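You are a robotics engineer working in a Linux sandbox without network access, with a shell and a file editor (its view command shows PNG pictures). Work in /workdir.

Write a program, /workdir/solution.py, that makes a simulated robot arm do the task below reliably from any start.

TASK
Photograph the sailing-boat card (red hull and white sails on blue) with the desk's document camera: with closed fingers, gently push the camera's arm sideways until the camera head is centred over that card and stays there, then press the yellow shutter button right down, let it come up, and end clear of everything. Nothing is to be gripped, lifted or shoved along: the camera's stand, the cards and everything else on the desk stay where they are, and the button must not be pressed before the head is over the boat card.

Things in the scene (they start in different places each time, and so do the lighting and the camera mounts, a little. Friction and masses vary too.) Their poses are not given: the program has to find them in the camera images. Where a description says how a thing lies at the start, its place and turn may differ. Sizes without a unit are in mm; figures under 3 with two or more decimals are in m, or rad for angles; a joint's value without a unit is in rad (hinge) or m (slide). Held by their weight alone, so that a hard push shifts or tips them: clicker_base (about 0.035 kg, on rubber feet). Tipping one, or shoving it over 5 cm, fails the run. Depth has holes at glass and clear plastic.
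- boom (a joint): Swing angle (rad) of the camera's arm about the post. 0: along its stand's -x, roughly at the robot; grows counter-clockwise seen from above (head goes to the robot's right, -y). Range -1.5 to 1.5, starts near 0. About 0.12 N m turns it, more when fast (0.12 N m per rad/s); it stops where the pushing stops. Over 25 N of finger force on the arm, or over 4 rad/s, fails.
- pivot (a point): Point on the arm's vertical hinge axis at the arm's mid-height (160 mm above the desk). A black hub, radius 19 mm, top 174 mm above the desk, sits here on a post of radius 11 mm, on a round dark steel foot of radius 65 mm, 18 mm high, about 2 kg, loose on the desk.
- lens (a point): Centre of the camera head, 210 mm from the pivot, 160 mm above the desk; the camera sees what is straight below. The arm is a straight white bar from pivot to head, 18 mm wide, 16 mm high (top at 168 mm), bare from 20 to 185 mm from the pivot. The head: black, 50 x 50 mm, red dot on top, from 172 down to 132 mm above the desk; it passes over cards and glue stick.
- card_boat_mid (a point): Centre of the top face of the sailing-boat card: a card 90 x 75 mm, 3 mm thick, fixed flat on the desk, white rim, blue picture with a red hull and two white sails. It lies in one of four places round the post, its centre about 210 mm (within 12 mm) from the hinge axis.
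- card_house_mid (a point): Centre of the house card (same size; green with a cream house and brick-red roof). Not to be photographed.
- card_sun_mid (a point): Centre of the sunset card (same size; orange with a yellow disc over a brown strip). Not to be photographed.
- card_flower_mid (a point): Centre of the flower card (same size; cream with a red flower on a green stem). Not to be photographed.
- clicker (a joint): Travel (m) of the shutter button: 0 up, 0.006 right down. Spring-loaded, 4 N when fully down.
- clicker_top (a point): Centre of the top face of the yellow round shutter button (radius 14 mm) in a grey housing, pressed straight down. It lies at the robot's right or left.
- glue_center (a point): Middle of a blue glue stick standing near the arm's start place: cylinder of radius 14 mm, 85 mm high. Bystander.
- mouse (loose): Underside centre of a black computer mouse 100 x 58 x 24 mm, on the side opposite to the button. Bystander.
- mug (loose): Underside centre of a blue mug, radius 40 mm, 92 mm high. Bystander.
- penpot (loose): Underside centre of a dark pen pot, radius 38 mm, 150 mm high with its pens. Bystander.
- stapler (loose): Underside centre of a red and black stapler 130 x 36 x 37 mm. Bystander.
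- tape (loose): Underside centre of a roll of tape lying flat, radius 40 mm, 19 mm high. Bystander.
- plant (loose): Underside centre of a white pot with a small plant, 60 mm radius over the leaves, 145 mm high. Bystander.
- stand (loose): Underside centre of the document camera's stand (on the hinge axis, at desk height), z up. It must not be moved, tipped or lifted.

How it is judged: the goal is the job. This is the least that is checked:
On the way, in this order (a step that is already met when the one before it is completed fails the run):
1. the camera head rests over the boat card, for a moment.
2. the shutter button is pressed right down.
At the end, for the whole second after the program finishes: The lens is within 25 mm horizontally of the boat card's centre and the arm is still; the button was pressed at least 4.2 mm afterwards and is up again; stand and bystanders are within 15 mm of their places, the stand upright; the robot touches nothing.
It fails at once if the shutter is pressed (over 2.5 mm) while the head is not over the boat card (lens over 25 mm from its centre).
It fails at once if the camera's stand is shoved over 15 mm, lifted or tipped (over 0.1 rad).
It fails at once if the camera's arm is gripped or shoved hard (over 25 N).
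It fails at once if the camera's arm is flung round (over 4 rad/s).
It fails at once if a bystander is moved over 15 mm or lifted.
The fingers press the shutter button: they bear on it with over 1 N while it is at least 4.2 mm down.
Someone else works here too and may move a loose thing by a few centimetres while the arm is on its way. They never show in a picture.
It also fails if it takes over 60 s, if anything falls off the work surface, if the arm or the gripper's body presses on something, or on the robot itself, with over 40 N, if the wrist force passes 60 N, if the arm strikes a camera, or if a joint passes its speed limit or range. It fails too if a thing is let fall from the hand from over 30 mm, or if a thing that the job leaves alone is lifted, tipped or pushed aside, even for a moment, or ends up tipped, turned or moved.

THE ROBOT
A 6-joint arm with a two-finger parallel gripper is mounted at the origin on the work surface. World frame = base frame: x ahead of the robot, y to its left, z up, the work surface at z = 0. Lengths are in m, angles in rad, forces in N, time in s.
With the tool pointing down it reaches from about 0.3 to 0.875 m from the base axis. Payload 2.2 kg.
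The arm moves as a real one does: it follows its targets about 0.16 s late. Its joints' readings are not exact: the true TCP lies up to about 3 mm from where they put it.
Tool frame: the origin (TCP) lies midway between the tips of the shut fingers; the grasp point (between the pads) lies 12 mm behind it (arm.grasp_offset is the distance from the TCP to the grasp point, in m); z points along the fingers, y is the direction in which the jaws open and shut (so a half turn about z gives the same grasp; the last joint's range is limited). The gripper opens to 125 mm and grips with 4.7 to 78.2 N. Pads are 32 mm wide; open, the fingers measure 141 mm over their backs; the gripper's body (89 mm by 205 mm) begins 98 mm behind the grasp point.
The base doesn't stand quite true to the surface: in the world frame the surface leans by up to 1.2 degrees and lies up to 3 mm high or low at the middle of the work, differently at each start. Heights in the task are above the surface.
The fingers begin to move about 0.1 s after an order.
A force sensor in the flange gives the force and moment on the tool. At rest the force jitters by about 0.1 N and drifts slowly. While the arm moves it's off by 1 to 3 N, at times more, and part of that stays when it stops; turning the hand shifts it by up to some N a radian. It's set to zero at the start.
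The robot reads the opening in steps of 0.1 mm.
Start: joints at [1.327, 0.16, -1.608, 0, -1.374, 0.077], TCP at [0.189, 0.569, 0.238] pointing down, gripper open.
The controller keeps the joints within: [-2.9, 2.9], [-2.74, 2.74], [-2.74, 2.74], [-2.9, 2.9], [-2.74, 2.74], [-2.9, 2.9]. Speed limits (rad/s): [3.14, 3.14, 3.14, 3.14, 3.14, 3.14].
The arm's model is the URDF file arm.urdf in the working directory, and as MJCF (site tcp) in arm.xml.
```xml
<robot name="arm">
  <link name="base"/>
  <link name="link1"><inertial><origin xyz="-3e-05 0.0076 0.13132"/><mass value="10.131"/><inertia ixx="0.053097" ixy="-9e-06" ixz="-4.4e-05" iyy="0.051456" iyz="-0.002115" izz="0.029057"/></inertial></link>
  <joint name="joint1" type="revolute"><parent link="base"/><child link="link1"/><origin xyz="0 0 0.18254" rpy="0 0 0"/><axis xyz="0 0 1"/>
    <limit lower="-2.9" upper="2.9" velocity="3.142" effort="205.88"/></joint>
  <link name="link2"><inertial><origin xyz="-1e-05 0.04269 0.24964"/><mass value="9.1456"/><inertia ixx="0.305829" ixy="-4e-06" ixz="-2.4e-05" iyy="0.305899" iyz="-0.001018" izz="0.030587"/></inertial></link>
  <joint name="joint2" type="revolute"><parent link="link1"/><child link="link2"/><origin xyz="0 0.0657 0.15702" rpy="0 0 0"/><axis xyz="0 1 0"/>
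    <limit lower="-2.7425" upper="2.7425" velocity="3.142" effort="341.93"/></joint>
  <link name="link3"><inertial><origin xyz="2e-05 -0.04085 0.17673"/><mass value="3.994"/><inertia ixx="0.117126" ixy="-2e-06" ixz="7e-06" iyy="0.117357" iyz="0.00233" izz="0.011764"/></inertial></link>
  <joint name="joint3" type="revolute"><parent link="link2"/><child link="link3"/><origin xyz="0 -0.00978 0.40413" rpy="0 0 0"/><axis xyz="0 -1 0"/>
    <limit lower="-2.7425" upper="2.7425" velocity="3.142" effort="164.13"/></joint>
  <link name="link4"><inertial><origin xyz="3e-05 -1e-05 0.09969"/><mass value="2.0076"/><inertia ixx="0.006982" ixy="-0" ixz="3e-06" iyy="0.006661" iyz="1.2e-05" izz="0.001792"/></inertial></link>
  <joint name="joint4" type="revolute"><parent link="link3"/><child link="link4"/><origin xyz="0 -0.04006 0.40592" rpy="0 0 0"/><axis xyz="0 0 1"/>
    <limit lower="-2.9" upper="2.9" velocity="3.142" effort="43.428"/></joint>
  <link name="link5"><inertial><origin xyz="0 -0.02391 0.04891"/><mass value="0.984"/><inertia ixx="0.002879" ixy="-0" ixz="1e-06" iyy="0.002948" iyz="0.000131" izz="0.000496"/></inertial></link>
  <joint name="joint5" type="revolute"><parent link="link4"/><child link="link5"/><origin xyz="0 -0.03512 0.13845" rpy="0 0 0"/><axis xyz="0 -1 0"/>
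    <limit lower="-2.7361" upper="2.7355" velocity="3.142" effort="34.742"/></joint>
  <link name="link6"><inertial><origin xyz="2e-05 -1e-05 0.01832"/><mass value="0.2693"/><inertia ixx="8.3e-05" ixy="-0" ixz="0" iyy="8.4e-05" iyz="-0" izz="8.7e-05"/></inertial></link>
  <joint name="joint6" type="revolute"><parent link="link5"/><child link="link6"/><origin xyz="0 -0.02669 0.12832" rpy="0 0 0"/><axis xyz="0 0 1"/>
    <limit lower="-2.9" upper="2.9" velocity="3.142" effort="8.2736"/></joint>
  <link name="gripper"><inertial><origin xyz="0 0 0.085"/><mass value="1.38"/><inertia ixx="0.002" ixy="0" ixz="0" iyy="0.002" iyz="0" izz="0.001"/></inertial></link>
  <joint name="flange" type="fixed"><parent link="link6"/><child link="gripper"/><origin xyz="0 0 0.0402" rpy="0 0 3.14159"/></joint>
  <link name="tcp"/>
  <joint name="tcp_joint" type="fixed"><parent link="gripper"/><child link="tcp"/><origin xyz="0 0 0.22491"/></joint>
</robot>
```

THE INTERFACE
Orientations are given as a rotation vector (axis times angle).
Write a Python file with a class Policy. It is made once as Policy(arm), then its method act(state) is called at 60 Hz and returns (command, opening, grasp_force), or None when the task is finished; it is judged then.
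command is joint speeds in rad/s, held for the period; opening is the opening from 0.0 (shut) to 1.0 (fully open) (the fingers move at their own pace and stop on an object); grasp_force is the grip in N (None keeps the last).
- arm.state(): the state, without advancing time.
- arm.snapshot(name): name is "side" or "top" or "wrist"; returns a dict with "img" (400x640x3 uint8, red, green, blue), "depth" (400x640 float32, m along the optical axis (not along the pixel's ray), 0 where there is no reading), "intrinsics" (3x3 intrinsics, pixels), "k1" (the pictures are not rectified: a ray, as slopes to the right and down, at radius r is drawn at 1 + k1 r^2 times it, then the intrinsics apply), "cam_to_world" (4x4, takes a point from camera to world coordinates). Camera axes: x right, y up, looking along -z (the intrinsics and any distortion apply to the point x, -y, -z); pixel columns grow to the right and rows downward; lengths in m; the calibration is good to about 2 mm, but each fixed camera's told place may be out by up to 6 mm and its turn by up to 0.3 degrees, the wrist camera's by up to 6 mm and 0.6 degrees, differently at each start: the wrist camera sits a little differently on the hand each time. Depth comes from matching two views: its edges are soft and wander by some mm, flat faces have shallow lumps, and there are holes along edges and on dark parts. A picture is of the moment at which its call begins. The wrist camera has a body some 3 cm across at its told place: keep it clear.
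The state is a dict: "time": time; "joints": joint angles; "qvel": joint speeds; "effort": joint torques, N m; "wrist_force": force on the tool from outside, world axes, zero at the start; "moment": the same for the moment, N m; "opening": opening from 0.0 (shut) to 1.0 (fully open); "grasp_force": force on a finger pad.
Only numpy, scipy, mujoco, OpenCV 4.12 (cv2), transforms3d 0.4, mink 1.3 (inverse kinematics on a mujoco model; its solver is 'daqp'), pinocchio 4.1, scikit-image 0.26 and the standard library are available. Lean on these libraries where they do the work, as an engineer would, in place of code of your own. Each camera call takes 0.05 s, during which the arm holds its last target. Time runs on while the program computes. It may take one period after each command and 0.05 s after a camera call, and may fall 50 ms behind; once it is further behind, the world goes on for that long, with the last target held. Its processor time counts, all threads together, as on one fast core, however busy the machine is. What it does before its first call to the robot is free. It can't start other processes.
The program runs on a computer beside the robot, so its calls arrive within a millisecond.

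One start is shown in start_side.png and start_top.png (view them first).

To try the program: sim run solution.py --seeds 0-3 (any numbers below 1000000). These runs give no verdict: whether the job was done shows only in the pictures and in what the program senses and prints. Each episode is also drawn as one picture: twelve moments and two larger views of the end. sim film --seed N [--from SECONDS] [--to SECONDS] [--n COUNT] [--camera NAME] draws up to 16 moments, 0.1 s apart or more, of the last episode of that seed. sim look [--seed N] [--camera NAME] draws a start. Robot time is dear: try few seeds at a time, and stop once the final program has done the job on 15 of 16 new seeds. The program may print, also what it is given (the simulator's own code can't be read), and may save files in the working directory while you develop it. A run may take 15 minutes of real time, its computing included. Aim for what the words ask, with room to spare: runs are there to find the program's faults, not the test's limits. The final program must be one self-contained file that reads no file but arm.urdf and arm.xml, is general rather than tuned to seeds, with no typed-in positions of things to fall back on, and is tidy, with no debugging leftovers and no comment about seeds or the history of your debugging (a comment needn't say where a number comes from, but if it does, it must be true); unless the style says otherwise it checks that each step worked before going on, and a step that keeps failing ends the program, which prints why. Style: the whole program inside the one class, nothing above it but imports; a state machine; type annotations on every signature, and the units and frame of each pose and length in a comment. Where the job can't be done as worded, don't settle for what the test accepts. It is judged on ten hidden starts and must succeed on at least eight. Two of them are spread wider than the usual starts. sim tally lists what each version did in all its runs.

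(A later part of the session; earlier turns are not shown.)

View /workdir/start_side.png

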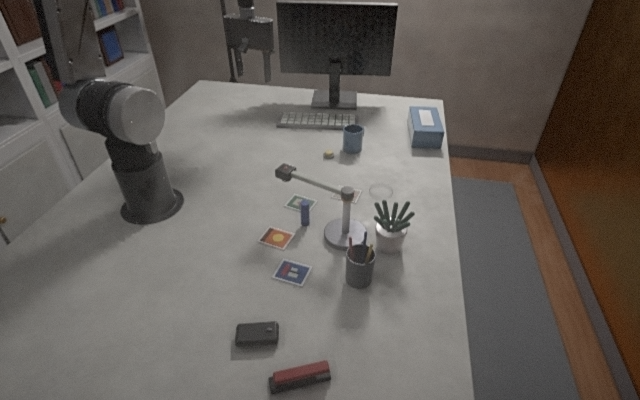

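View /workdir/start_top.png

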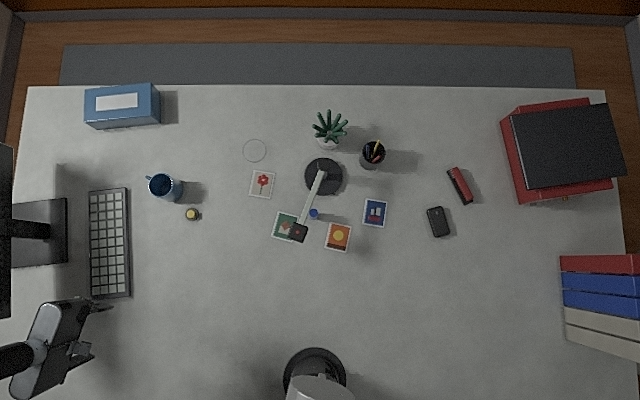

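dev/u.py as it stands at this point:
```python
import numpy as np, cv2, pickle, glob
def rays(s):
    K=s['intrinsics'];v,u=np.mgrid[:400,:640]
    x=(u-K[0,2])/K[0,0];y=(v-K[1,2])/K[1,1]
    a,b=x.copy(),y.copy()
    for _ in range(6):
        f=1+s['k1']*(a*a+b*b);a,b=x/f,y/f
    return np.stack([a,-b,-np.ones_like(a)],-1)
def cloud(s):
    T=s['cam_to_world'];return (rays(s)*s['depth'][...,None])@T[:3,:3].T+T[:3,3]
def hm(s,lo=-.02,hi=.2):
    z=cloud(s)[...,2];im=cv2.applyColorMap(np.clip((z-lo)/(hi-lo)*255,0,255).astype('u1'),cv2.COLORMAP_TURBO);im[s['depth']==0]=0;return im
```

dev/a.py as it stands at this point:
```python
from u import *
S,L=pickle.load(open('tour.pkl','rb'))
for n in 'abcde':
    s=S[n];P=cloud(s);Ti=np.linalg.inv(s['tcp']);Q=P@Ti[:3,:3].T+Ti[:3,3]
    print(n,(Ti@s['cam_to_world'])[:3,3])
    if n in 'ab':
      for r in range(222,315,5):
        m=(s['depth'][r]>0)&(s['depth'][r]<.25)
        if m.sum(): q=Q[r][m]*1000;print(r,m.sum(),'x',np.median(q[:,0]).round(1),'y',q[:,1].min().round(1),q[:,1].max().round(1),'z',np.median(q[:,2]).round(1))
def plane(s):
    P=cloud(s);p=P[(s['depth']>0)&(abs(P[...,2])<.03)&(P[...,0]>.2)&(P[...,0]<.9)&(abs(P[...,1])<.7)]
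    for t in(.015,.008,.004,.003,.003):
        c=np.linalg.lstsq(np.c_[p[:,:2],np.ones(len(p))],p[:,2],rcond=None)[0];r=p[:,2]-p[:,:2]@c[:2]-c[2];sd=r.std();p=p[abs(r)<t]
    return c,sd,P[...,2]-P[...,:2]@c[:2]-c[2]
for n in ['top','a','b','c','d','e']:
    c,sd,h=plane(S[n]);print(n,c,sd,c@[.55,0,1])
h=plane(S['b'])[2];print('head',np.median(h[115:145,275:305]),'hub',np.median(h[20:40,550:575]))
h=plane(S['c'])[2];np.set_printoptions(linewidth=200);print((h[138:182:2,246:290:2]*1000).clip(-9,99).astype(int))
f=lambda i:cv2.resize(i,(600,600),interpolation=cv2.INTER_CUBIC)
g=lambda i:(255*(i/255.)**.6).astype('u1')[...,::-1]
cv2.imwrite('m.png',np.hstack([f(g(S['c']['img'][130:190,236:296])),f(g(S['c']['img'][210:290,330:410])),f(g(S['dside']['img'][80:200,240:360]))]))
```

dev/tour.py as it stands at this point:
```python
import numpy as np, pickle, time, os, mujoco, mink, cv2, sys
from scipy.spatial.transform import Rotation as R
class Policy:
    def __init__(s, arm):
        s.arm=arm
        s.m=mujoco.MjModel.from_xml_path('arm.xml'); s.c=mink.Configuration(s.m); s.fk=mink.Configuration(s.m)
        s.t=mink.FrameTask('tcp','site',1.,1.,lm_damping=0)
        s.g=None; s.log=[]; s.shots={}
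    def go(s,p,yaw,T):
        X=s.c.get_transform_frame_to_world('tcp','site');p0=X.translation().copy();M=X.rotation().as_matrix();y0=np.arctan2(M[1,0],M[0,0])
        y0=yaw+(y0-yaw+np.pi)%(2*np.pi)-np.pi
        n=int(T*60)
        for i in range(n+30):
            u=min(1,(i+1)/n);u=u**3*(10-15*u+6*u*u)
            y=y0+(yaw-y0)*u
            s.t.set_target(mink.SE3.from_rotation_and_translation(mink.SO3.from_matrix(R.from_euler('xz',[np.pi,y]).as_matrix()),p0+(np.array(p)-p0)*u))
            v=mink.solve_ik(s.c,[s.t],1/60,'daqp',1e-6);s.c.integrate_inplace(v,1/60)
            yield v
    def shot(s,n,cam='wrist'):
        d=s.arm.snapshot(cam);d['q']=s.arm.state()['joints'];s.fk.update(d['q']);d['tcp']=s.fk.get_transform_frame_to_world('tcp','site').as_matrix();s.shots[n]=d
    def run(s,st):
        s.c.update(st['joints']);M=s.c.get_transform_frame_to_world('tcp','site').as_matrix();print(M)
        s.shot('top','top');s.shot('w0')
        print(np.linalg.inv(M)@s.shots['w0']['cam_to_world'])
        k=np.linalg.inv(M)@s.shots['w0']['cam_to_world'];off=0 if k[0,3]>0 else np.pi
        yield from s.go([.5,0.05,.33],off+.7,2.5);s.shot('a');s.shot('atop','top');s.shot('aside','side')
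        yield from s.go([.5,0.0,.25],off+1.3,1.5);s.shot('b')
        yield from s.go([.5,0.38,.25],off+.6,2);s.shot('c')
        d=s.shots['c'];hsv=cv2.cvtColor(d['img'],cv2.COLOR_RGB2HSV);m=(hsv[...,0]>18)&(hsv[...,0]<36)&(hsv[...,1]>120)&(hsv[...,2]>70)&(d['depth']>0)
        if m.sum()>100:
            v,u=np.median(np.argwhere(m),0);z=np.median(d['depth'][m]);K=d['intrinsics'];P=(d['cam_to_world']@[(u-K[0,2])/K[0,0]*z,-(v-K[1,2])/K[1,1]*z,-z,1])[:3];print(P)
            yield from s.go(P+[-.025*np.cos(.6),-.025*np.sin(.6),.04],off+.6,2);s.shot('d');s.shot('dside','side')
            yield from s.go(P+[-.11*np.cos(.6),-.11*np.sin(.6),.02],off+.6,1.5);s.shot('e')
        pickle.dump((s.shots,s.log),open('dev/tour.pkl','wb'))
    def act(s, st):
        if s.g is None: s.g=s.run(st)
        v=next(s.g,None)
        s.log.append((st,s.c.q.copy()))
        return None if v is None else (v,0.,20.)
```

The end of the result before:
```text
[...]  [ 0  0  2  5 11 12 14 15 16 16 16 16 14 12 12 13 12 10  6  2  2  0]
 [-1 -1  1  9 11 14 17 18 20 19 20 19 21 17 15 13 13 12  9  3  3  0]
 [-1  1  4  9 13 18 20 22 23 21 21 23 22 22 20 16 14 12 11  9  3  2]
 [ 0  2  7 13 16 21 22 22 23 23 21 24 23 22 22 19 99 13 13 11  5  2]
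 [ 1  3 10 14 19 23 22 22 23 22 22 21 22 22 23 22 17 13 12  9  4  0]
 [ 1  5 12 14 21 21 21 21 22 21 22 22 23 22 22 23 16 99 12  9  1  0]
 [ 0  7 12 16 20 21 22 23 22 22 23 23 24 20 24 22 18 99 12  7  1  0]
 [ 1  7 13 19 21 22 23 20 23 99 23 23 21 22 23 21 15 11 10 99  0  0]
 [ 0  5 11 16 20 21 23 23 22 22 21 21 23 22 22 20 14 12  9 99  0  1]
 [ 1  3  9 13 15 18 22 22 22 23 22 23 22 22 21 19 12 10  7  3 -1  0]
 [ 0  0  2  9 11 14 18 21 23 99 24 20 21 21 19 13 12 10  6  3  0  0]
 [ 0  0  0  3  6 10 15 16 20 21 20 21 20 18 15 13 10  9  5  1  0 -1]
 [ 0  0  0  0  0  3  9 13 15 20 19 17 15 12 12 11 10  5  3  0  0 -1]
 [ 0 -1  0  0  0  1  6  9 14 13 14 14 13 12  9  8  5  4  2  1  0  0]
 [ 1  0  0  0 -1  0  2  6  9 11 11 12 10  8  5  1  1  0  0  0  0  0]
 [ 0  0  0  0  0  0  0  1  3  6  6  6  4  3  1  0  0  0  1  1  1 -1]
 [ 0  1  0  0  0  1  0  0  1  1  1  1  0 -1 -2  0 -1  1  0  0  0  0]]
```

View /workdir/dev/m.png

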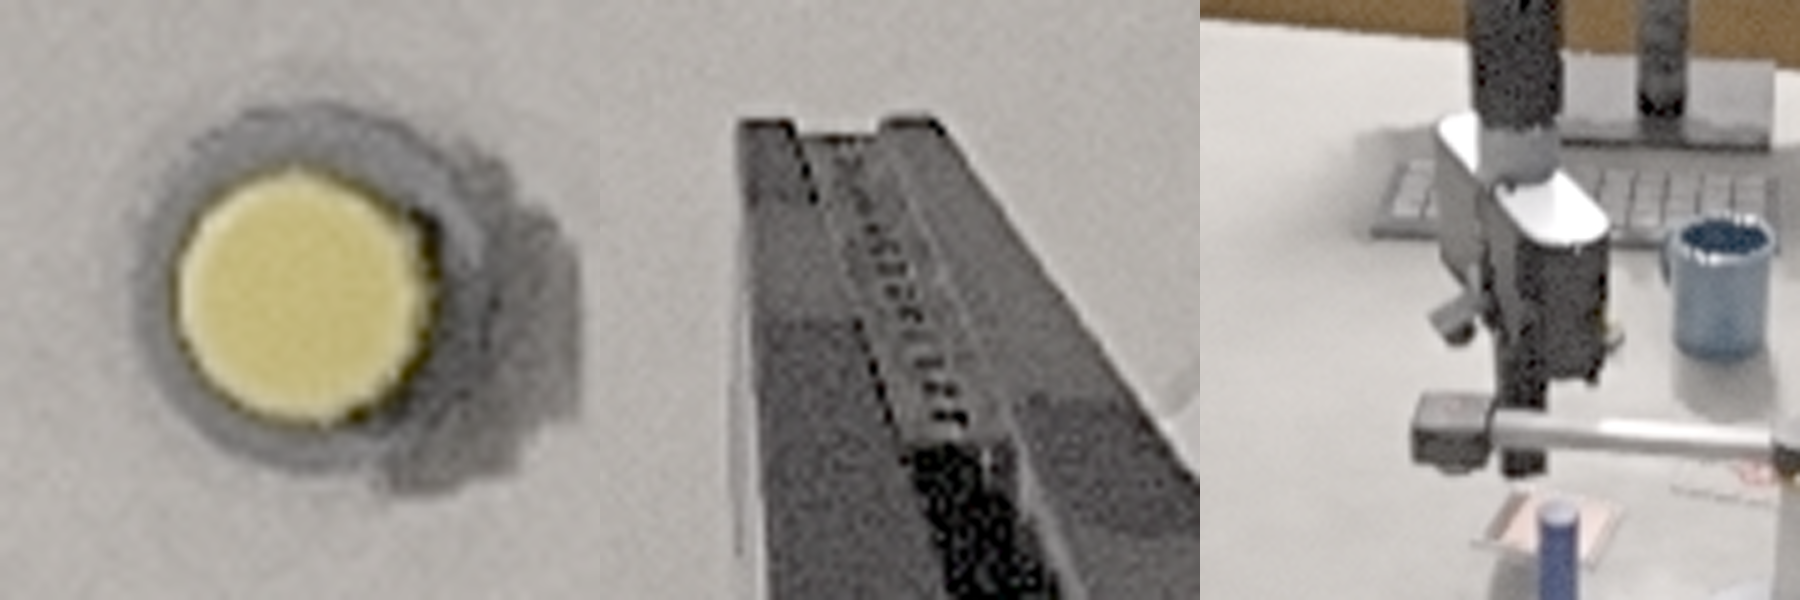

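```bash
cd /workdir/dev; cat > a.py <<'E'
from u import *
import mujoco,mink
m=mujoco.MjModel.from_xml_path('../arm.xml');c=mink.Configuration(m)
np.set_printoptions(precision=1,suppress=True,linewidth=200)
rows=[]
for f in sorted(glob.glob('g_*')):
    d=pickle.load(open(f,'rb'));s=d['wrist'];c.update(d['st']['joints']);T=c.get_transform_frame_to_world('tcp','site').as_matrix();Ti=np.linalg.inv(T)
    Q=(cloud(s)@Ti[:3,:3].T+Ti[:3,3])*1000
    near=(s['depth']>0)&(s['depth']<.25)
    out=[]
    for sg in(-1,1):
        k=near&(Q[...,1]*sg>40)&(Q[...,1]*sg<90)
        b=k&(Q[...,2]>-70)&(Q[...,2]<-20)
        x=np.percentile(Q[b][:,0],80)
        e=b&(Q[...,0]>x-2)
        t=k&(Q[...,0]>x-3)
        out+=[x,np.median(Q[e][:,1]),np.percentile(Q[t][:,2],99), np.argwhere(k)[:,0].min()]
    print(f,(Ti@s['cam_to_world'])[:3,3]*1000,np.array(out))
    rows.append(np.hstack([d['top']['img'][90:270,140:500,::-1],hm(d['top'])[90:270,140:500]]))
cv2.imwrite('m.png',cv2.resize(np.hstack([np.vstack(rows[:5]),np.vstack(rows[5:])]),None,fx=1.4,fy=1.4))
E
python a.py
```

View /workdir/dev/m.png

```text
g_0_930.pkl [  66.8  -18.8 -204.5] [ 11.1 -69.3 -22.1 226.   10.6  61.4  -7.5 224. ]
g_1_928.pkl [  66.8  -18.8 -204.5] [ 10.7 -63.7 -27.4 227.    9.5  66.9  -8.4 227. ]
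g_2_2765.pkl [  66.7  -18.7 -204. ] [ 15.2 -65.7 -25.4 216.   14.8  65.1  -2.9 214. ]
g_3_2768.pkl [  66.8  -18.8 -204.5] [ 14.1 -65.  -30.2 224.   12.8  64.8  -7.  218. ]
g_4_2764.pkl [  66.7  -18.7 -204. ] [  9.8 -64.5 -23.3 227.    8.   66.4  -6.2 226. ]
g_5_2769.pkl [  66.7  -18.7 -204. ] [ 18.7 -63.4 -27.4 211.   17.1  66.5  -5.3 213. ]
g_6_3471.pkl [  66.7  -18.8 -204. ] [ 13.3 -66.9 -26.1 222.   12.9  63.2  -8.3 220. ]
g_7_3468.pkl [  66.8  -18.8 -204.5] [ 13.4 -63.3 -32.5 223.   11.8  66.  -10.7 221. ]
g_8_3477.pkl [  66.8  -18.7 -204.5] [ 14.5 -62.7 -27.4 220.   13.   67.1 -10.6 220. ]
g_9_3472.pkl [  66.8  -18.7 -204.5] [ 13.  -66.9 -27.8 222.   11.2  63.   -8.  223. ]
```

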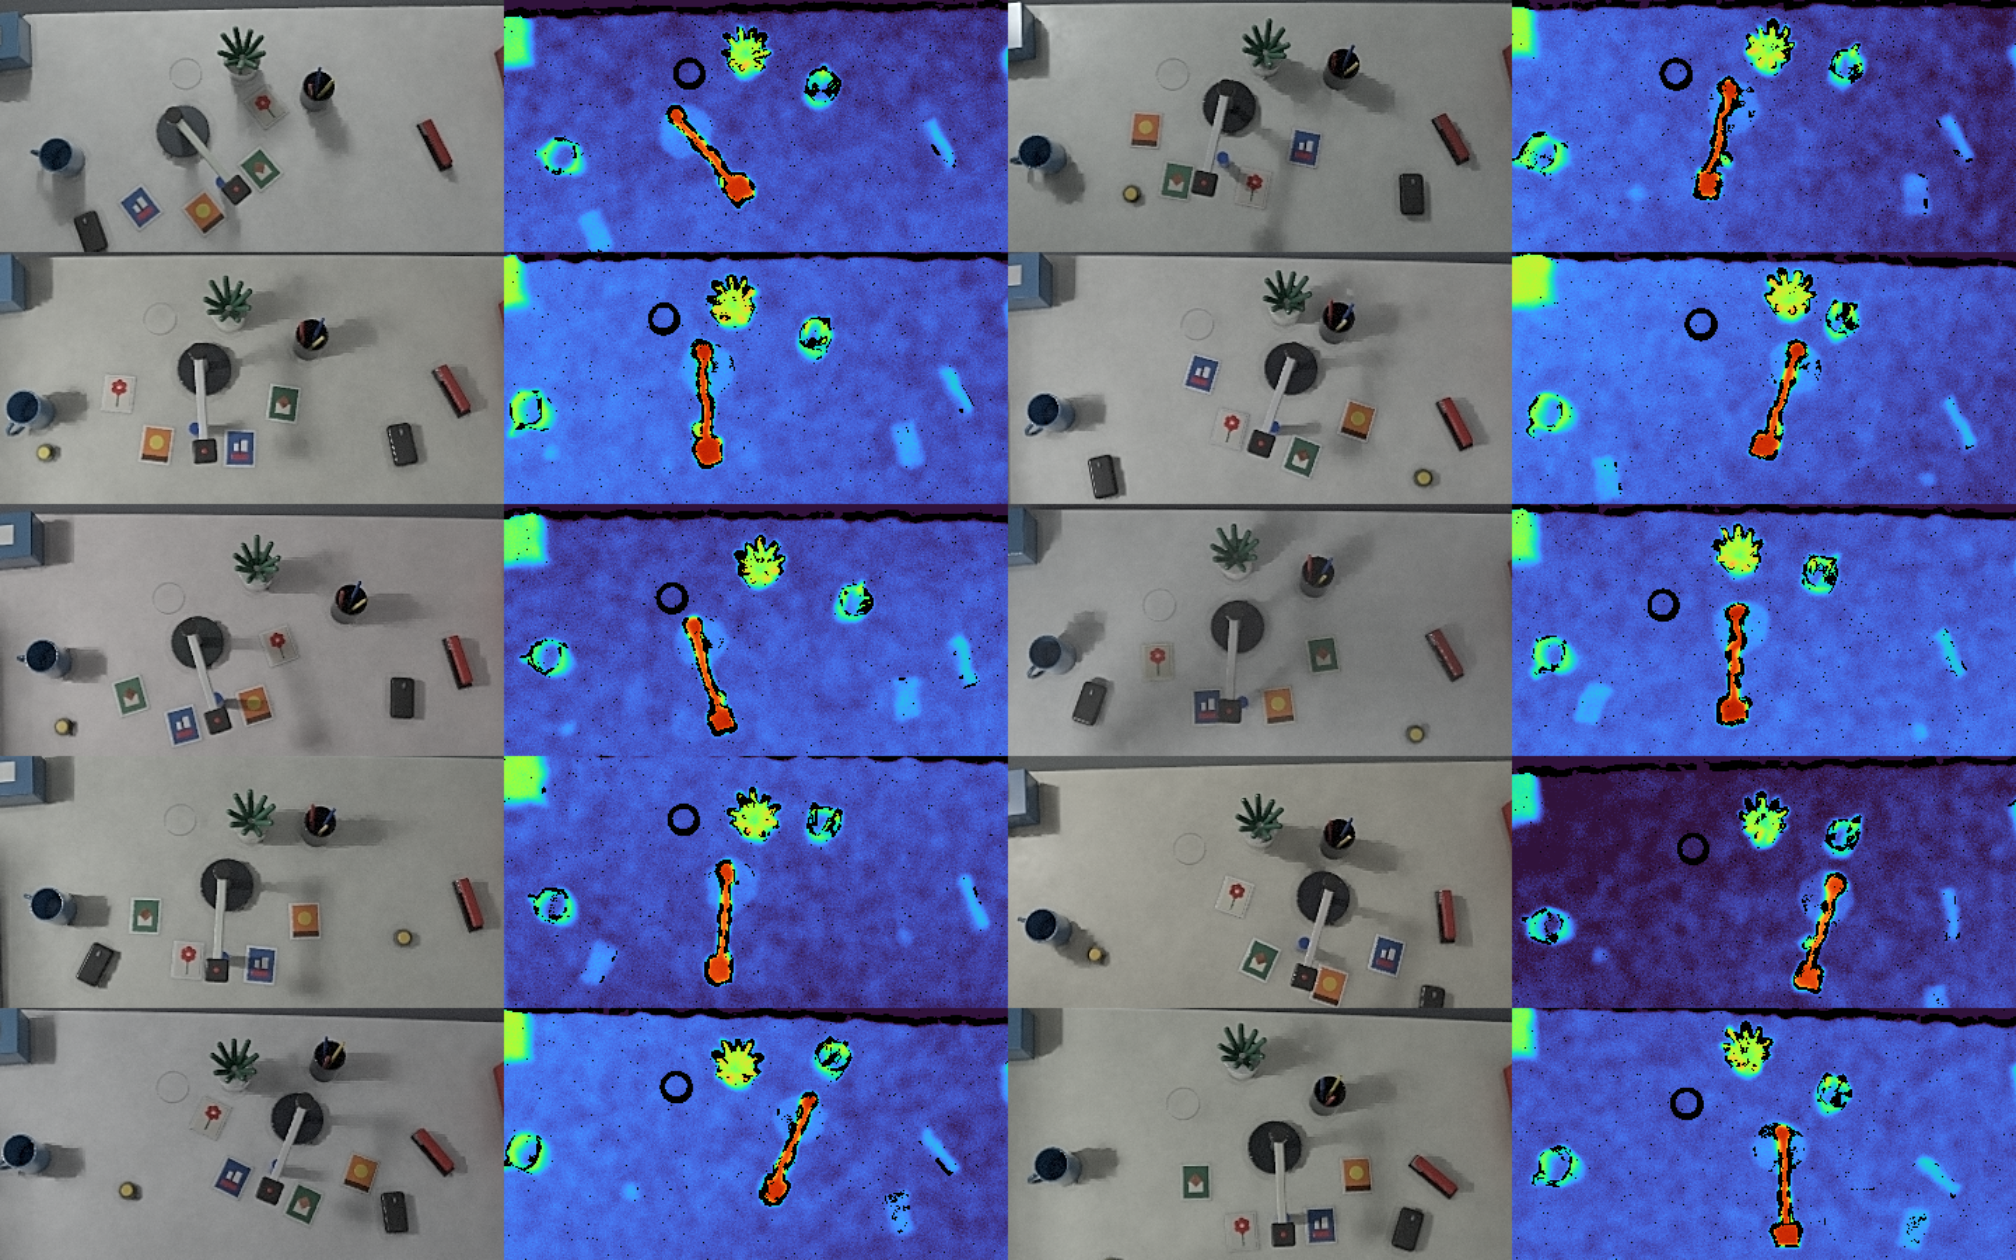

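```bash
cd /workdir; cat > solution.py <<'E'
from collections import Counter, deque
from typing import Any, Callable, Iterator, NamedTuple

import cv2
import mink
import mujoco
import numpy as np
from scipy.spatial.transform import Rotation


class Policy:
    """Swing the document camera over the boat card, then press its shutter button.

    A state machine. Each state is a method that runs with the robot at rest: it looks, checks
    the step before it, queues the next moves and returns the state to enter once they are done.

        survey -> sight_card -> calibrate -> check_boom <-> push
        check_boom -> align -> press -> release -> check_button -> finish

    Lengths are in m, angles in rad, forces in N, times in s. A "place" is (x, y) in the world
    frame, a "height" is measured up from the desk, and a "pose" is (x, y, z, yaw) of the
    downward-pointing TCP in the world frame, yaw being the heading of the tool's x axis (the
    side that carries the wrist camera). The "boom" is the document camera's arm.
    """

    PERIOD = 1 / 60             # s
    SETTLE = 0.45               # s, for the lagging arm to come to rest
    DEADLINE = 55.0             # s, after which no new step is begun
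    TRIES = 3                   # attempts at a step before giving up

    BOOM_LENGTH = 0.210         # m, pivot to lens
    HEAD_HEIGHT = 0.172         # m above the desk, top of the head
    CARD_HEIGHT = 0.003         # m above the desk
    PICTURE_SIZE = (0.065, 0.080)   # m, the card's blue field inside its white rim
    BUTTON_RADIUS = 0.014       # m
    BUTTON_TRAVEL = 0.006       # m
    BODY_HALF = (0.045, 0.103)  # m, half size of the gripper's body along tool x and y
    FINGER_HALF = (0.016, 0.014)    # m, the same for the shut fingers

    TRAVEL_HEIGHT = 0.24        # m above the desk, TCP clear of everything in the work area
    PUSH_HEIGHT = 0.140         # m above the desk, TCP below the bar but above the glue stick
    PUSH_RADIUS = 0.135         # m from the pivot, on the bare part of the bar
    TOUCH_OFFSET = 0.025        # m, TCP to the bar's centre line when they touch
    PUSH_GAP = 0.022            # m, between fingers and bar on the way down and up
    STOP_SHORT = 0.018          # m of lens travel kept back from a stroke made before touching
    PUSH_TOLERANCE = 0.002      # m along the lens's arc, at which pushing stops
    ARC_TOLERANCE = 0.006       # m along the lens's arc, that counts as centred
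    CARD_TOLERANCE = 0.021      # m, lens to card centre, including what no swing can remove
    STANDOFF = (0.022, 0.035)   # m, TCP behind (tool -x) and above the button for a close look
    PRESS_MARGIN = 0.010        # m, allowed error in the button's seen height

    TRAVEL_SPEED = 0.40         # m/s, peak
    NEAR_SPEED = 0.15           # m/s, peak, when close to things
    PRESS_SPEED = 0.005         # m/s
    TURN_SPEED = 1.6            # rad/s, peak, of the hand
    SWING_SPEED = 0.55          # rad/s, peak, of the boom
    JOINT_SPEED = 2.4           # rad/s, cap on every joint
    YAW_RANGE = 2.6             # rad either side of the TCP's bearing, within joint 6's range

    BUMP_FORCE = 12.0           # N, change of wrist force that stops an ordinary move
    PRESS_FORCE = 7.0           # N, well over the button's 4 N spring: it has bottomed out

    class Failure(Exception):
        """The job cannot go on."""

    class View(NamedTuple):
        """A snapshot, measured against the desk seen in it."""
        origin: np.ndarray      # camera position, world frame, m
        rays: np.ndarray        # direction per pixel, world frame, for 1 m of depth
        places: np.ndarray      # (x, y) per pixel, world frame, m; NaN without depth
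        heights: np.ndarray     # m above the desk per pixel; NaN without depth
        hsv: np.ndarray         # hue (degrees), saturation, brightness relative to the desk
        desk: np.ndarray        # (a, b, c) of the plane z = a x + b y + c, world frame, m

    def __init__(self, arm: Any) -> None:
        self.arm = arm
        model = mujoco.MjModel.from_xml_path("arm.xml")
        self.commanded = mink.Configuration(model)
        self.measured = mink.Configuration(model)
        self.task = mink.FrameTask("tcp", "site", position_cost=1.0, orientation_cost=1.0)
        self.limits = [mink.ConfigurationLimit(model), mink.VelocityLimit(
            model, {model.joint(i).name: self.JOINT_SPEED for i in range(model.njnt)})]
        self.camera_rays: dict[str, np.ndarray] = {}    # per pixel, camera frame

        self.state: Callable | None = self.start
        self.sensed: dict = {}
        self.attempts: Counter = Counter()
        self.plan: deque = deque()          # poses still to command, one per period
        self.pose = np.zeros(4)             # the pose last commanded
        self.rest_force = np.zeros(3)       # N, world frame, before the present moves
        self.guard: Callable[[], None] = self.guard_bump
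        self.forces: deque = deque(maxlen=4)    # N, world frame, latest readings

        self.desk = np.zeros(3)             # as View.desk
        self.obstacles = np.zeros((0, 3))   # rows of place and height, m
        self.camera_seat = np.zeros(2)      # m, wrist camera along tool x and y
        self.camera_error = np.zeros(3)     # m, tool frame, added to its told position
        self.pivot = np.zeros(2)            # place, m
        self.lens = np.zeros(2)             # place, m
        self.card = np.zeros(2)             # place, m
        self.button = np.zeros(3)           # centre of its top, world frame, m
        self.button_height = 0.0            # m above the desk, before pressing
        self.first_yaw = 0.0                # rad, of the first look at the card
        self.side = 1.0                     # +1 to swing the boom counter-clockwise, else -1
        self.finger_angle = 0.0             # rad, world heading from the pivot to the TCP
        self.strokes = 0                    # made since the fingers last came down
        self.press_log: list = []           # rows of TCP z (world frame, m) and upward force (N)

    def act(self, state: dict) -> tuple[np.ndarray, float, float] | None:
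        """One control period: run the state machine when idle, then follow the plan."""
        self.sensed = state
        self.forces.append(state["wrist_force"])
        try:
            if self.plan:
                self.guard()
            if not self.plan:
                if self.state is None:
                    return None
                self.step()
        except self.Failure as failure:
            print(f"Giving up: {failure}.")
            self.plan.clear()
            self.guard = lambda: None
            self.rise()
            self.hold(self.SETTLE)
            self.state = None
        return self.follow(self.plan.popleft()), 0.0, 20.0

    def step(self) -> None:
        """Run the present state and enter the next."""
        if self.sensed["time"] > self.DEADLINE and self.state != self.finish:
            raise self.Failure(f"out of time at step '{self.state.__name__}'")
        self.rest_force = np.mean(self.forces, axis=0)
        self.guard = self.guard_bump
        self.state = self.state()
        self.hold(self.SETTLE if self.plan else self.PERIOD)

    def retry(self, reason: str) -> None:
        """Count a failed attempt, and give up when the same thing keeps failing."""
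        self.attempts[reason] += 1
        if self.attempts[reason] >= self.TRIES:
            raise self.Failure(f"{reason} ({self.TRIES} tries)")
        print(f"Trying again: {reason}.")

    # ---------------------------------------------------------------- states

    def start(self) -> Callable:
        """Take over the robot where it stands."""
        self.commanded.update(self.sensed["joints"])
        tool = self.tool_frame()
        self.pose = np.append(tool[:3, 3], self.heading(tool[:2, 0]))
        camera = np.linalg.inv(tool) @ self.arm.snapshot("wrist")["cam_to_world"]
        self.camera_seat = camera[:2, 3]
        return self.survey

    def survey(self) -> Callable:
        """Find everything roughly with the fixed cameras, then go to look at the card."""
        top = self.look("top")
        self.desk = top.desk
        boom, card, button = self.find_boom(top), None, self.find_button(top)
        if boom is not None:
            card = self.find_card(top, boom[0], whole=False)
        if card is None or button is None:
            side = self.look("side")
            boom = self.find_boom(side) if boom is None else boom
            button = self.find_button(side) if button is None else button
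            if boom is not None and card is None:
                card = self.find_card(side, boom[0], whole=False)
        for name, found in (("camera arm", boom), ("boat card", card), ("button", button)):
            if found is None:
                self.retry(f"the fixed cameras do not show the {name}")
                return self.survey

        (self.pivot, self.lens), self.card, self.button = boom, card, button[0]
        tall = (top.heights > 0.04) & (top.heights < self.TRAVEL_HEIGHT - 0.02)
        points = np.column_stack([top.places[tall], top.heights[tall]])
        self.obstacles = points[self.boom_distance(points[:, :2]) > 0.05]
        self.side = np.copysign(1.0, self.swing_left())
        self.move_camera_over(self.card, self.heading(self.card) + 0.8 * self.side)
        return self.sight_card

    def sight_card(self) -> Callable:
        """Measure the card from straight above, then turn the hand to measure it again."""
        card = self.find_card(self.look("wrist"), self.pivot, whole=True)
        if card is None:
            self.retry("the wrist camera does not show the whole boat card")
            self.shift_view_of_card()
            return self.sight_card
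        self.card, self.first_yaw = card, self.pose[3]
        self.move_camera_over(self.card, self.heading(self.card) - 0.8 * self.side)
        return self.calibrate

    def calibrate(self) -> Callable:
        """The card is fixed, so its seeming shift as the hand turned is the camera's error."""
        card = self.find_card(self.look("wrist"), self.pivot, whole=True)
        if card is None:
            self.retry("the wrist camera does not show the boat card a second time")
            self.shift_view_of_card()
            return self.calibrate
        first, second = (self.pointing_down(yaw)[:2, :2] for yaw in (self.first_yaw, self.pose[3]))
        error = np.linalg.solve(first - second, card - self.card)   # m, tool frame
        if np.linalg.norm(error) > 0.018:
            self.retry("the two views of the boat card disagree")
            self.move_camera_over(card, self.first_yaw)
            return self.sight_card
        self.camera_error[:2] = error
        self.card = card + second @ error
        self.hover_behind_boom()
        return self.check_boom

    def check_boom(self) -> Callable:
        """With the fingers clear, see where the head rests: go to the button, or down to push."""
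        if not self.measure_boom():
            return self.check_boom
        swing = self.swing_left()
        if abs(swing) * self.BOOM_LENGTH < self.ARC_TOLERANCE:
            miss = np.linalg.norm(self.lens - self.card)
            if miss > self.CARD_TOLERANCE:
                raise self.Failure(f"the head's arc passes {miss * 1000:.0f} mm from the card")
            print(f"The head rests {miss * 1000:.1f} mm from the boat card's centre.")
            self.move_camera_over(self.button[:2], self.clearest_yaw())
            return self.sight_button

        if self.strokes:
            self.strokes = 0
            self.retry("the head is not centred after the push")
        self.side = np.copysign(1.0, swing)
        before = self.pose[:2].copy()
        if np.linalg.norm(self.hover_behind_boom()[:2] - before) > 0.03:
            return self.check_boom
        self.move(self.push_pose(self.finger_angle, self.PUSH_HEIGHT), self.NEAR_SPEED)
        return self.push

    def push(self) -> Callable:
        """Swing the boom by strokes, measuring between them; back off once it is centred."""
        if not self.measure_boom():
            return self.push
        left = self.side * self.swing_left()    # rad
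        if left * self.BOOM_LENGTH < self.PUSH_TOLERANCE or self.strokes > self.TRIES:
            self.strokes = max(self.strokes, 1)
            self.sweep(-self.PUSH_GAP / self.PUSH_RADIUS)
            self.rise()
            return self.check_boom
        if self.strokes == 0:
            self.sweep(self.PUSH_GAP / self.PUSH_RADIUS)
            left -= self.STOP_SHORT / self.BOOM_LENGTH
        if left > 0:
            self.sweep(left)
        self.strokes += 1
        return self.push

    def sight_button(self) -> Callable:
        """Find the button from travel height, as it may have been moved, and go down near it."""
        found = self.find_button(self.look("wrist"))
        if found is None:
            self.retry("the wrist camera does not show the button")
            found = self.find_button(self.look("top")) or self.find_button(self.look("side"))
            if found is not None:
                self.button = found[0]
            self.move_camera_over(self.button[:2], self.clearest_yaw())
            return self.sight_button
        self.button = found[0]
        standoff = self.standoff_pose(self.clearest_yaw())
        self.move(self.pose_at(standoff[:2], self.TRAVEL_HEIGHT, standoff[3]), self.TRAVEL_SPEED)
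        self.move(standoff, self.TRAVEL_SPEED / 2)
        return self.align

    def align(self) -> Callable:
        """Measure the button from close by and bring the fingertips just above it."""
        found = self.find_button(self.look("wrist"))
        if found is None or np.linalg.norm(found[0][:2] - self.button[:2]) > 0.012:
            self.retry("the button is not where it was last seen")
            self.rise()
            return self.sight_button
        self.button, self.button_height = found
        above = np.append(self.button, self.pose[3])
        above[2] += self.PRESS_MARGIN
        self.move(above, self.NEAR_SPEED / 2)
        return self.press

    def press(self) -> Callable:
        """Creep straight down until the force shows that the button has bottomed out."""
        reach = 2 * self.PRESS_MARGIN + self.BUTTON_TRAVEL  # m
        for depth in np.arange(0.0, reach, self.PRESS_SPEED * self.PERIOD):
            self.plan.append(self.pose - [0.0, 0.0, depth, 0.0])
        self.press_log = []
        self.guard = self.guard_press
        return self.release

    def release(self) -> Callable:
        """Lift off, and check that the fingers felt the spring give and then a hard stop."""
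        z, force = np.array(self.press_log).T
        springy = z[(force > 1.0) & (force < 5.0)]
        stroke = np.ptp(springy) if springy.size else 0.0   # m
        standoff = self.standoff_pose(self.pose[3])
        self.move(self.pose + [0.0, 0.0, 0.02, 0.0], self.NEAR_SPEED / 3)
        self.move(standoff, self.NEAR_SPEED)
        if force.max() < self.PRESS_FORCE or stroke < self.BUTTON_TRAVEL / 3:
            self.retry("the button was not felt to go right down")
            return self.align
        print(f"The button was pressed right down, with {force.max():.1f} N.")
        return self.check_button

    def check_button(self) -> Callable:
        """See that the button has come up again, then withdraw."""
        found = self.find_button(self.look("wrist"))
        if found is None or found[1] < self.button_height - self.BUTTON_TRAVEL / 2:
            self.retry("the button is not seen to have come up")
            self.hold(self.SETTLE)
            return self.check_button
        self.rise()
        return self.finish

    def finish(self) -> None:
        """End the program, with the hand up at travel height."""
        print("Done: the boat card has been photographed.")

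    # ---------------------------------------------------------------- guards

    def force_change(self) -> np.ndarray:
        """Smoothed wrist force gained since the present moves began (N, world frame)."""
        return np.mean(self.forces, axis=0) - self.rest_force

    def guard_bump(self) -> None:
        """Give up on meeting more resistance than the boom offers."""
        if np.linalg.norm(self.force_change()) > self.BUMP_FORCE:
            raise self.Failure("the hand met something unexpected")

    def guard_press(self) -> None:
        """Record the press, and stop descending at the button's end stop."""
        force = self.force_change()[2]
        self.press_log.append((self.tool_frame()[2, 3], force))
        if force > self.PRESS_FORCE and not np.array_equal(self.plan[-1], self.pose):
            self.plan.clear()
            self.hold(self.SETTLE)

    # ---------------------------------------------------------------- geometry

    @staticmethod
    def heading(vector: np.ndarray) -> float:
        """Angle (rad) of a vector in the world's x-y plane."""
        return float(np.arctan2(vector[1], vector[0]))

    @staticmethod
    def direction(angle: float) -> np.ndarray:
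        """Unit vector in the world's x-y plane at an angle (rad)."""
        return np.array([np.cos(angle), np.sin(angle)])

    @staticmethod
    def wrap(angle: float) -> float:
        """The same angle (rad) between -pi and pi."""
        return (angle + np.pi) % (2 * np.pi) - np.pi

    @staticmethod
    def pointing_down(yaw: float) -> np.ndarray:
        """Rotation from tool to world frame of the downward-pointing tool at a yaw (rad)."""
        return Rotation.from_euler("xz", [np.pi, yaw]).as_matrix()

    def tool_frame(self) -> np.ndarray:
        """Transform (4x4, m) from tool to world frame, by the joint readings."""
        self.measured.update(self.sensed["joints"])
        return self.measured.get_transform_frame_to_world("tcp", "site").as_matrix()

    def swing_left(self) -> float:
        """Counter-clockwise swing (rad) that brings the lens nearest to the card's centre."""
        return self.wrap(self.heading(self.card - self.pivot) - self.heading(self.lens - self.pivot))

    def boom_distance(self, places: np.ndarray) -> np.ndarray:
        """Distance (m) of places from the line between pivot and lens."""
        boom = self.lens - self.pivot
        share = np.clip((places - self.pivot) @ boom / (boom @ boom), 0.0, 1.0)
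        return np.linalg.norm(places - self.pivot - share[:, None] * boom, axis=1)

    def pose_at(self, place: np.ndarray, height: float, yaw: float) -> np.ndarray:
        """The pose at a place and height (m), as near the yaw (rad) as joint 6 allows."""
        bearing = self.heading(place)
        turn = np.clip(self.wrap(yaw - bearing), -self.YAW_RANGE, self.YAW_RANGE)
        return np.array([*place, self.desk @ [*place, 1.0] + height, bearing + turn])

    def push_pose(self, angle: float, height: float) -> np.ndarray:
        """The pose at an angle (rad) round the pivot, the camera leading so it sees the head."""
        place = self.pivot + self.PUSH_RADIUS * self.direction(angle)
        return self.pose_at(place, height, angle + self.side * np.pi / 2)

    def standoff_pose(self, yaw: float) -> np.ndarray:
        """The pose from which the wrist camera sees the whole button past the fingertips."""
        behind, above = self.STANDOFF
        pose = self.pose_at(self.button[:2] - behind * self.direction(yaw), 0.0, yaw)
        pose[2] = self.button[2] + above
        return pose

    def clearest_yaw(self) -> float:
        """The yaw (rad) for pressing: well clear of the boom and the rest, with little turning."""
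        outline = np.array([0.036 * self.direction(a) for a in np.linspace(-np.pi, np.pi, 17)])
        boom = (np.linspace(self.pivot, self.lens, 8)[:, None] + outline).reshape(-1, 2)
        offsets = np.vstack([self.obstacles[:, :2], boom]) - self.button[:2]    # m, world axes
        reaches_body = np.append(self.obstacles[:, 2] > 0.105, np.ones(len(boom), bool))
        near = np.linalg.norm(offsets, axis=1) < 0.25
        half = np.where(reaches_body[near, None], self.BODY_HALF, self.FINGER_HALF)
        slide = np.array([self.STANDOFF[0] / 2, 0.0])   # m, tool frame, half the way to standoff

        def merit(yaw: float) -> float:
            local = offsets[near] @ self.pointing_down(yaw)[:2, :2]
            gaps = np.linalg.norm(np.maximum(np.abs(local + slide) - half - slide, 0.0), axis=1)
            return gaps.min(initial=0.07) - 0.002 * abs(yaw - self.pose[3])

        return max(self.heading(self.button) + np.linspace(-2.4, 2.4, 33), key=merit)

    # ---------------------------------------------------------------- motion

    def follow(self, pose: np.ndarray) -> np.ndarray:
        """Joint speeds (rad/s) that take the commanded joints to a pose in one period."""
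        self.pose = pose
        rotation = mink.SO3.from_matrix(self.pointing_down(pose[3]))
        self.task.set_target(mink.SE3.from_rotation_and_translation(rotation, pose[:3]))
        speeds = mink.solve_ik(self.commanded, [self.task], self.PERIOD, "daqp",
                               damping=1e-4, limits=self.limits)
        self.commanded.integrate_inplace(speeds, self.PERIOD)
        return speeds

    def planned_pose(self) -> np.ndarray:
        """The pose at which the queued moves end."""
        return self.plan[-1] if self.plan else self.pose

    def ease(self, time_at_peak: float) -> np.ndarray:
        """Minimum-jerk progress, 0 to 1 per period, of a move that takes this long (s) flat out."""
        duration = max(1.875 * time_at_peak, min(0.7, 0.25 + 4 * time_at_peak))
        u = np.linspace(0.0, 1.0, int(duration / self.PERIOD) + 1)[1:]
        return u ** 3 * (10 - 15 * u + 6 * u ** 2)

    def hold(self, duration: float) -> None:
        """Queue a pause (s)."""
        self.plan.extend([self.planned_pose()] * round(duration / self.PERIOD))

    def move(self, goal: np.ndarray, speed: float) -> None:
        """Queue a straight move to a pose, at a peak speed (m/s)."""
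        start = self.planned_pose()
        way = goal - start
        time = max(np.linalg.norm(way[:3]) / speed, abs(way[3]) / self.TURN_SPEED)
        self.plan.extend(start + share * way for share in self.ease(time))

    def rise(self) -> None:
        """Queue a move straight up to travel height."""
        pose = self.planned_pose().copy()
        pose[2] = self.desk @ [*pose[:2], 1.0] + self.TRAVEL_HEIGHT
        self.move(pose, self.TRAVEL_SPEED / 2)

    def sweep(self, angle: float) -> None:
        """Queue an arc (rad) round the pivot at pushing height, positive in the way of the push."""
        start, self.finger_angle = self.finger_angle, self.finger_angle + self.side * angle
        drift = self.planned_pose() - self.push_pose(start, self.PUSH_HEIGHT)
        for share in self.ease(abs(angle) / self.SWING_SPEED):
            pose = self.push_pose(start + share * self.side * angle, self.PUSH_HEIGHT)
            self.plan.append(pose + (1 - share) * drift)

    def move_camera_over(self, place: np.ndarray, yaw: float) -> None:
        """Queue a move at travel height that puts the wrist camera straight above a place."""
        place = place - self.pointing_down(yaw)[:2, :2] @ self.camera_seat
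        self.move(self.pose_at(place, self.TRAVEL_HEIGHT, yaw), self.TRAVEL_SPEED)

    def shift_view_of_card(self) -> None:
        """Queue a small move towards the head, from where the head hides less of the card."""
        towards = self.direction(self.heading(self.card - self.lens))
        self.move(self.pose + [*(0.03 * towards), 0.0, 0.0], self.NEAR_SPEED)

    def hover_behind_boom(self) -> np.ndarray:
        """Queue a move to above the spot where the push begins, and return that pose."""
        behind = np.arcsin((self.TOUCH_OFFSET + self.PUSH_GAP) / self.PUSH_RADIUS)  # rad
        self.finger_angle = self.heading(self.lens - self.pivot) - self.side * behind
        hover = self.push_pose(self.finger_angle, self.TRAVEL_HEIGHT)
        self.move(hover, self.TRAVEL_SPEED)
        return hover

    # ---------------------------------------------------------------- vision

    def look(self, camera: str) -> View:
        """Take a snapshot and measure it against the desk."""
        shot = self.arm.snapshot(camera)
        depth = np.where(shot["depth"] > 0, shot["depth"], np.float32(np.nan))
        if camera not in self.camera_rays:
            pixels = np.indices(depth.shape, np.float32)[::-1].reshape(2, -1).T
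            slopes = cv2.undistortPoints(pixels[:, None].copy(), shot["intrinsics"],
                                         np.array([shot["k1"], 0.0, 0.0, 0.0]))[:, 0]
            rays = np.column_stack([slopes[:, 0], -slopes[:, 1], -np.ones(len(slopes))])
            self.camera_rays[camera] = rays.reshape(*depth.shape, 3).astype(np.float32)
        origin = shot["cam_to_world"][:3, 3]
        if camera == "wrist":
            origin = origin + self.tool_frame()[:3, :3] @ self.camera_error
        rays = cv2.transform(self.camera_rays[camera], shot["cam_to_world"][:3, :3])
        points = rays * depth[..., None] + origin.astype(np.float32)

        sample, colours = points[::5, ::5].reshape(-1, 3), shot["img"][::5, ::5].reshape(-1, 3)
        basis = np.column_stack([sample[:, :2], np.ones(len(sample))])
        in_reach = np.linalg.norm(sample[:, :2], axis=1) < 0.9
        desk = np.zeros(3)
        for band in (0.03, 0.012, 0.006, 0.003, 0.003):     # m
            on_desk = in_reach & (np.abs(sample[:, 2] - basis @ desk) < band)
            if on_desk.sum() < 200:
                raise self.Failure(f"the {camera} camera does not show the desk")
            desk = np.linalg.lstsq(basis[on_desk], sample[on_desk, 2], rcond=None)[0]

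        heights = cv2.transform(points, np.array([[-desk[0], -desk[1], 1.0, -desk[2]]]))
        balanced = shot["img"] / np.median(colours[on_desk], axis=0).astype(np.float32)
        hsv = cv2.cvtColor(balanced, cv2.COLOR_RGB2HSV)
        return self.View(origin, rays, points[..., :2], heights, hsv, desk)

    @staticmethod
    def coloured(view: View, hue: float, spread: float, saturation: float) -> np.ndarray:
        """Mask of the pixels within a spread of a hue (degrees) and over a saturation."""
        off = np.abs(view.hsv[..., 0] - hue)
        return (((off < spread) | (off > 360 - spread))
                & (view.hsv[..., 1] > saturation) & (view.hsv[..., 2] > 0.2))

    @staticmethod
    def blobs(mask: np.ndarray, least: int) -> Iterator[tuple[np.ndarray, np.ndarray]]:
        """Rows and columns of each connected patch of a mask with at least so many pixels."""
        _, labels, stats, _ = cv2.connectedComponentsWithStats(mask.astype(np.uint8))
        for label, (left, top, width, height, area) in enumerate(stats):
            if label and area >= least:
                rows, columns = np.nonzero(labels[top:top + height, left:left + width] == label)
                yield rows + top, columns + left

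    @staticmethod
    def project(view: View, pixels: tuple | np.ndarray, height: float) -> np.ndarray:
        """Places (m) at which the pixels' rays pass through a height above the desk (m)."""
        normal = np.array([-view.desk[0], -view.desk[1], 1.0])
        rays = view.rays[pixels]
        depths = (view.desk[2] + height - view.origin @ normal) / (rays @ normal)
        return (view.origin[:2] + depths[:, None] * rays[:, :2]).astype(np.float32)

    def find_boom(self, view: View) -> tuple[np.ndarray, np.ndarray] | None:
        """Places of pivot and lens: a red dot on a raised head, with a pale bar leading off it."""
        raised = np.abs(view.heights - (self.HEAD_HEIGHT - 0.004)) < 0.016
        places, pale = view.places[raised], view.hsv[raised, 2] > 0.45
        best, best_length = None, 0.05  # m of bar that must be seen
        for pixels in self.blobs(self.coloured(view, 0.0, 22.0, 0.3), 2):
            dot = self.project(view, pixels, self.HEAD_HEIGHT)
            lens = dot.mean(axis=0)
            if np.ptp(dot, axis=0).max() > 0.02 or raised[pixels].mean() < 0.3:
                continue
            offsets = places - lens
            distances = np.linalg.norm(offsets, axis=1)
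            bar = offsets[pale & (distances > 0.04) & (distances < 0.185)]
            if len(bar) < 15:
                continue
            along = self.direction(self.heading(np.median(bar, axis=0)))
            on_line = np.abs(bar @ [-along[1], along[0]]) < 0.016
            if on_line.mean() < 0.7:
                continue
            along = self.direction(self.heading(bar[on_line].mean(axis=0)))
            length = 0.01 * len(np.unique(np.floor(bar[on_line] @ along / 0.01)))
            if length > best_length:
                best, best_length = (lens + self.BOOM_LENGTH * along, lens), length
        return best

    def measure_boom(self) -> bool:
        """Update pivot and lens from the wrist camera; a miss counts as a failed attempt."""
        boom = self.find_boom(self.look("wrist"))
        if boom is None:
            self.retry("the wrist camera does not show the camera arm")
            return False
        self.pivot, self.lens = boom
        return True

    def find_card(self, view: View, pivot: np.ndarray, whole: bool) -> np.ndarray | None:
        """Place of the boat card: a flat blue field on the lens's arc, whole or at least in part."""
        blue = self.coloured(view, 220.0, 30.0, 0.35) & ~(view.heights > 0.02)
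        red = self.project(view, self.coloured(view, 350.0, 25.0, 0.35), self.CARD_HEIGHT)
        best, most = None, 0
        for pixels in self.blobs(blue, 25):
            centre, size, _ = cv2.minAreaRect(self.project(view, pixels, self.CARD_HEIGHT))
            excess = np.sort(size) - self.PICTURE_SIZE  # m
            fits = np.abs(excess).max() < 0.006 if whole else excess.max() < 0.02
            on_arc = abs(np.linalg.norm(centre - pivot) - self.BOOM_LENGTH) < 0.05
            has_hull = np.any(np.linalg.norm(red - centre, axis=1) < 0.045)
            if fits and on_arc and has_hull and len(pixels[0]) > most:
                best, most = np.array(centre), len(pixels[0])
        return best

    def find_button(self, view: View) -> tuple[np.ndarray, float] | None:
        """Centre (world frame, m) and height (m) of a low yellow disc that has no orange round it."""
        yellow = self.coloured(view, 52.0, 14.0, 0.4)
        orange = self.coloured(view, 24.0, 12.0, 0.45)
        best, least_error = None, 0.005     # m of radius
        for pixels in self.blobs(yellow, 12):
            heights = view.heights[pixels]
            heights = heights[np.isfinite(heights)]
            height = float(np.percentile(heights, 65)) if heights.size else 0.0
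            if not 0.009 < height < 0.045:
                continue
            disc = self.project(view, pixels, height)
            place = disc.mean(axis=0)
            surround = np.linalg.norm(self.project(view, orange, height) - place, axis=1) < 0.035
            radii = 2 * np.sqrt(np.abs(np.linalg.eigvalsh(np.cov(disc.T))))
            error = np.abs(radii - self.BUTTON_RADIUS).max()
            if error < least_error and surround.sum() < len(disc) / 2:
                best = np.append(place, view.desk @ [*place, 1.0] + height), height
                least_error = error
        return best
E
cat > dev/off.py <<'E'
import sys,time;sys.path.insert(0,'.')
from solution import Policy
import pickle,glob,numpy as np,cv2
np.set_printoptions(precision=4,suppress=True,linewidth=200)
class A:
    def snapshot(s,n): return s.d[n]
a=A();p=Policy(a)
for f in sorted(glob.glob('dev/g_*')):
    a.d=pickle.load(open(f,'rb'))
    for c in ('top','side'):
        t=time.process_time();v=p.look(c);b=p.find_boom(v);piv=b[0] if b else piv
        k=p.find_card(v,piv,False);print(f[4:7],c,b and np.r_[b],k,k is not None and round(np.linalg.norm(k-piv),3),p.find_button(v),round(time.process_time()-t,3))
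S,L=pickle.load(open('dev/tour.pkl','rb'))
for n in 'abcde':
    a.d={'wrist':S[n]};p.sensed={'joints':S[n]['q']};v=p.look('wrist');b=p.find_boom(v);piv=b[0] if b else piv
    print(n,b,p.find_card(v,piv,True),p.find_button(v))
    for px in p.blobs(p.coloured(v,220.,30.,.35)&~(v.heights>.02),100): print('   ',cv2.minAreaRect(p.project(v,px,.003)))
E
python dev/off.py
```

```text
Traceback (most recent call last):
  File "/workdir/dev/off.py", line 11, in <module>
    t=time.process_time();v=p.look(c);b=p.find_boom(v);piv=b[0] if b else piv
                                                                          ^^^
NameError: name 'piv' is not defined
```

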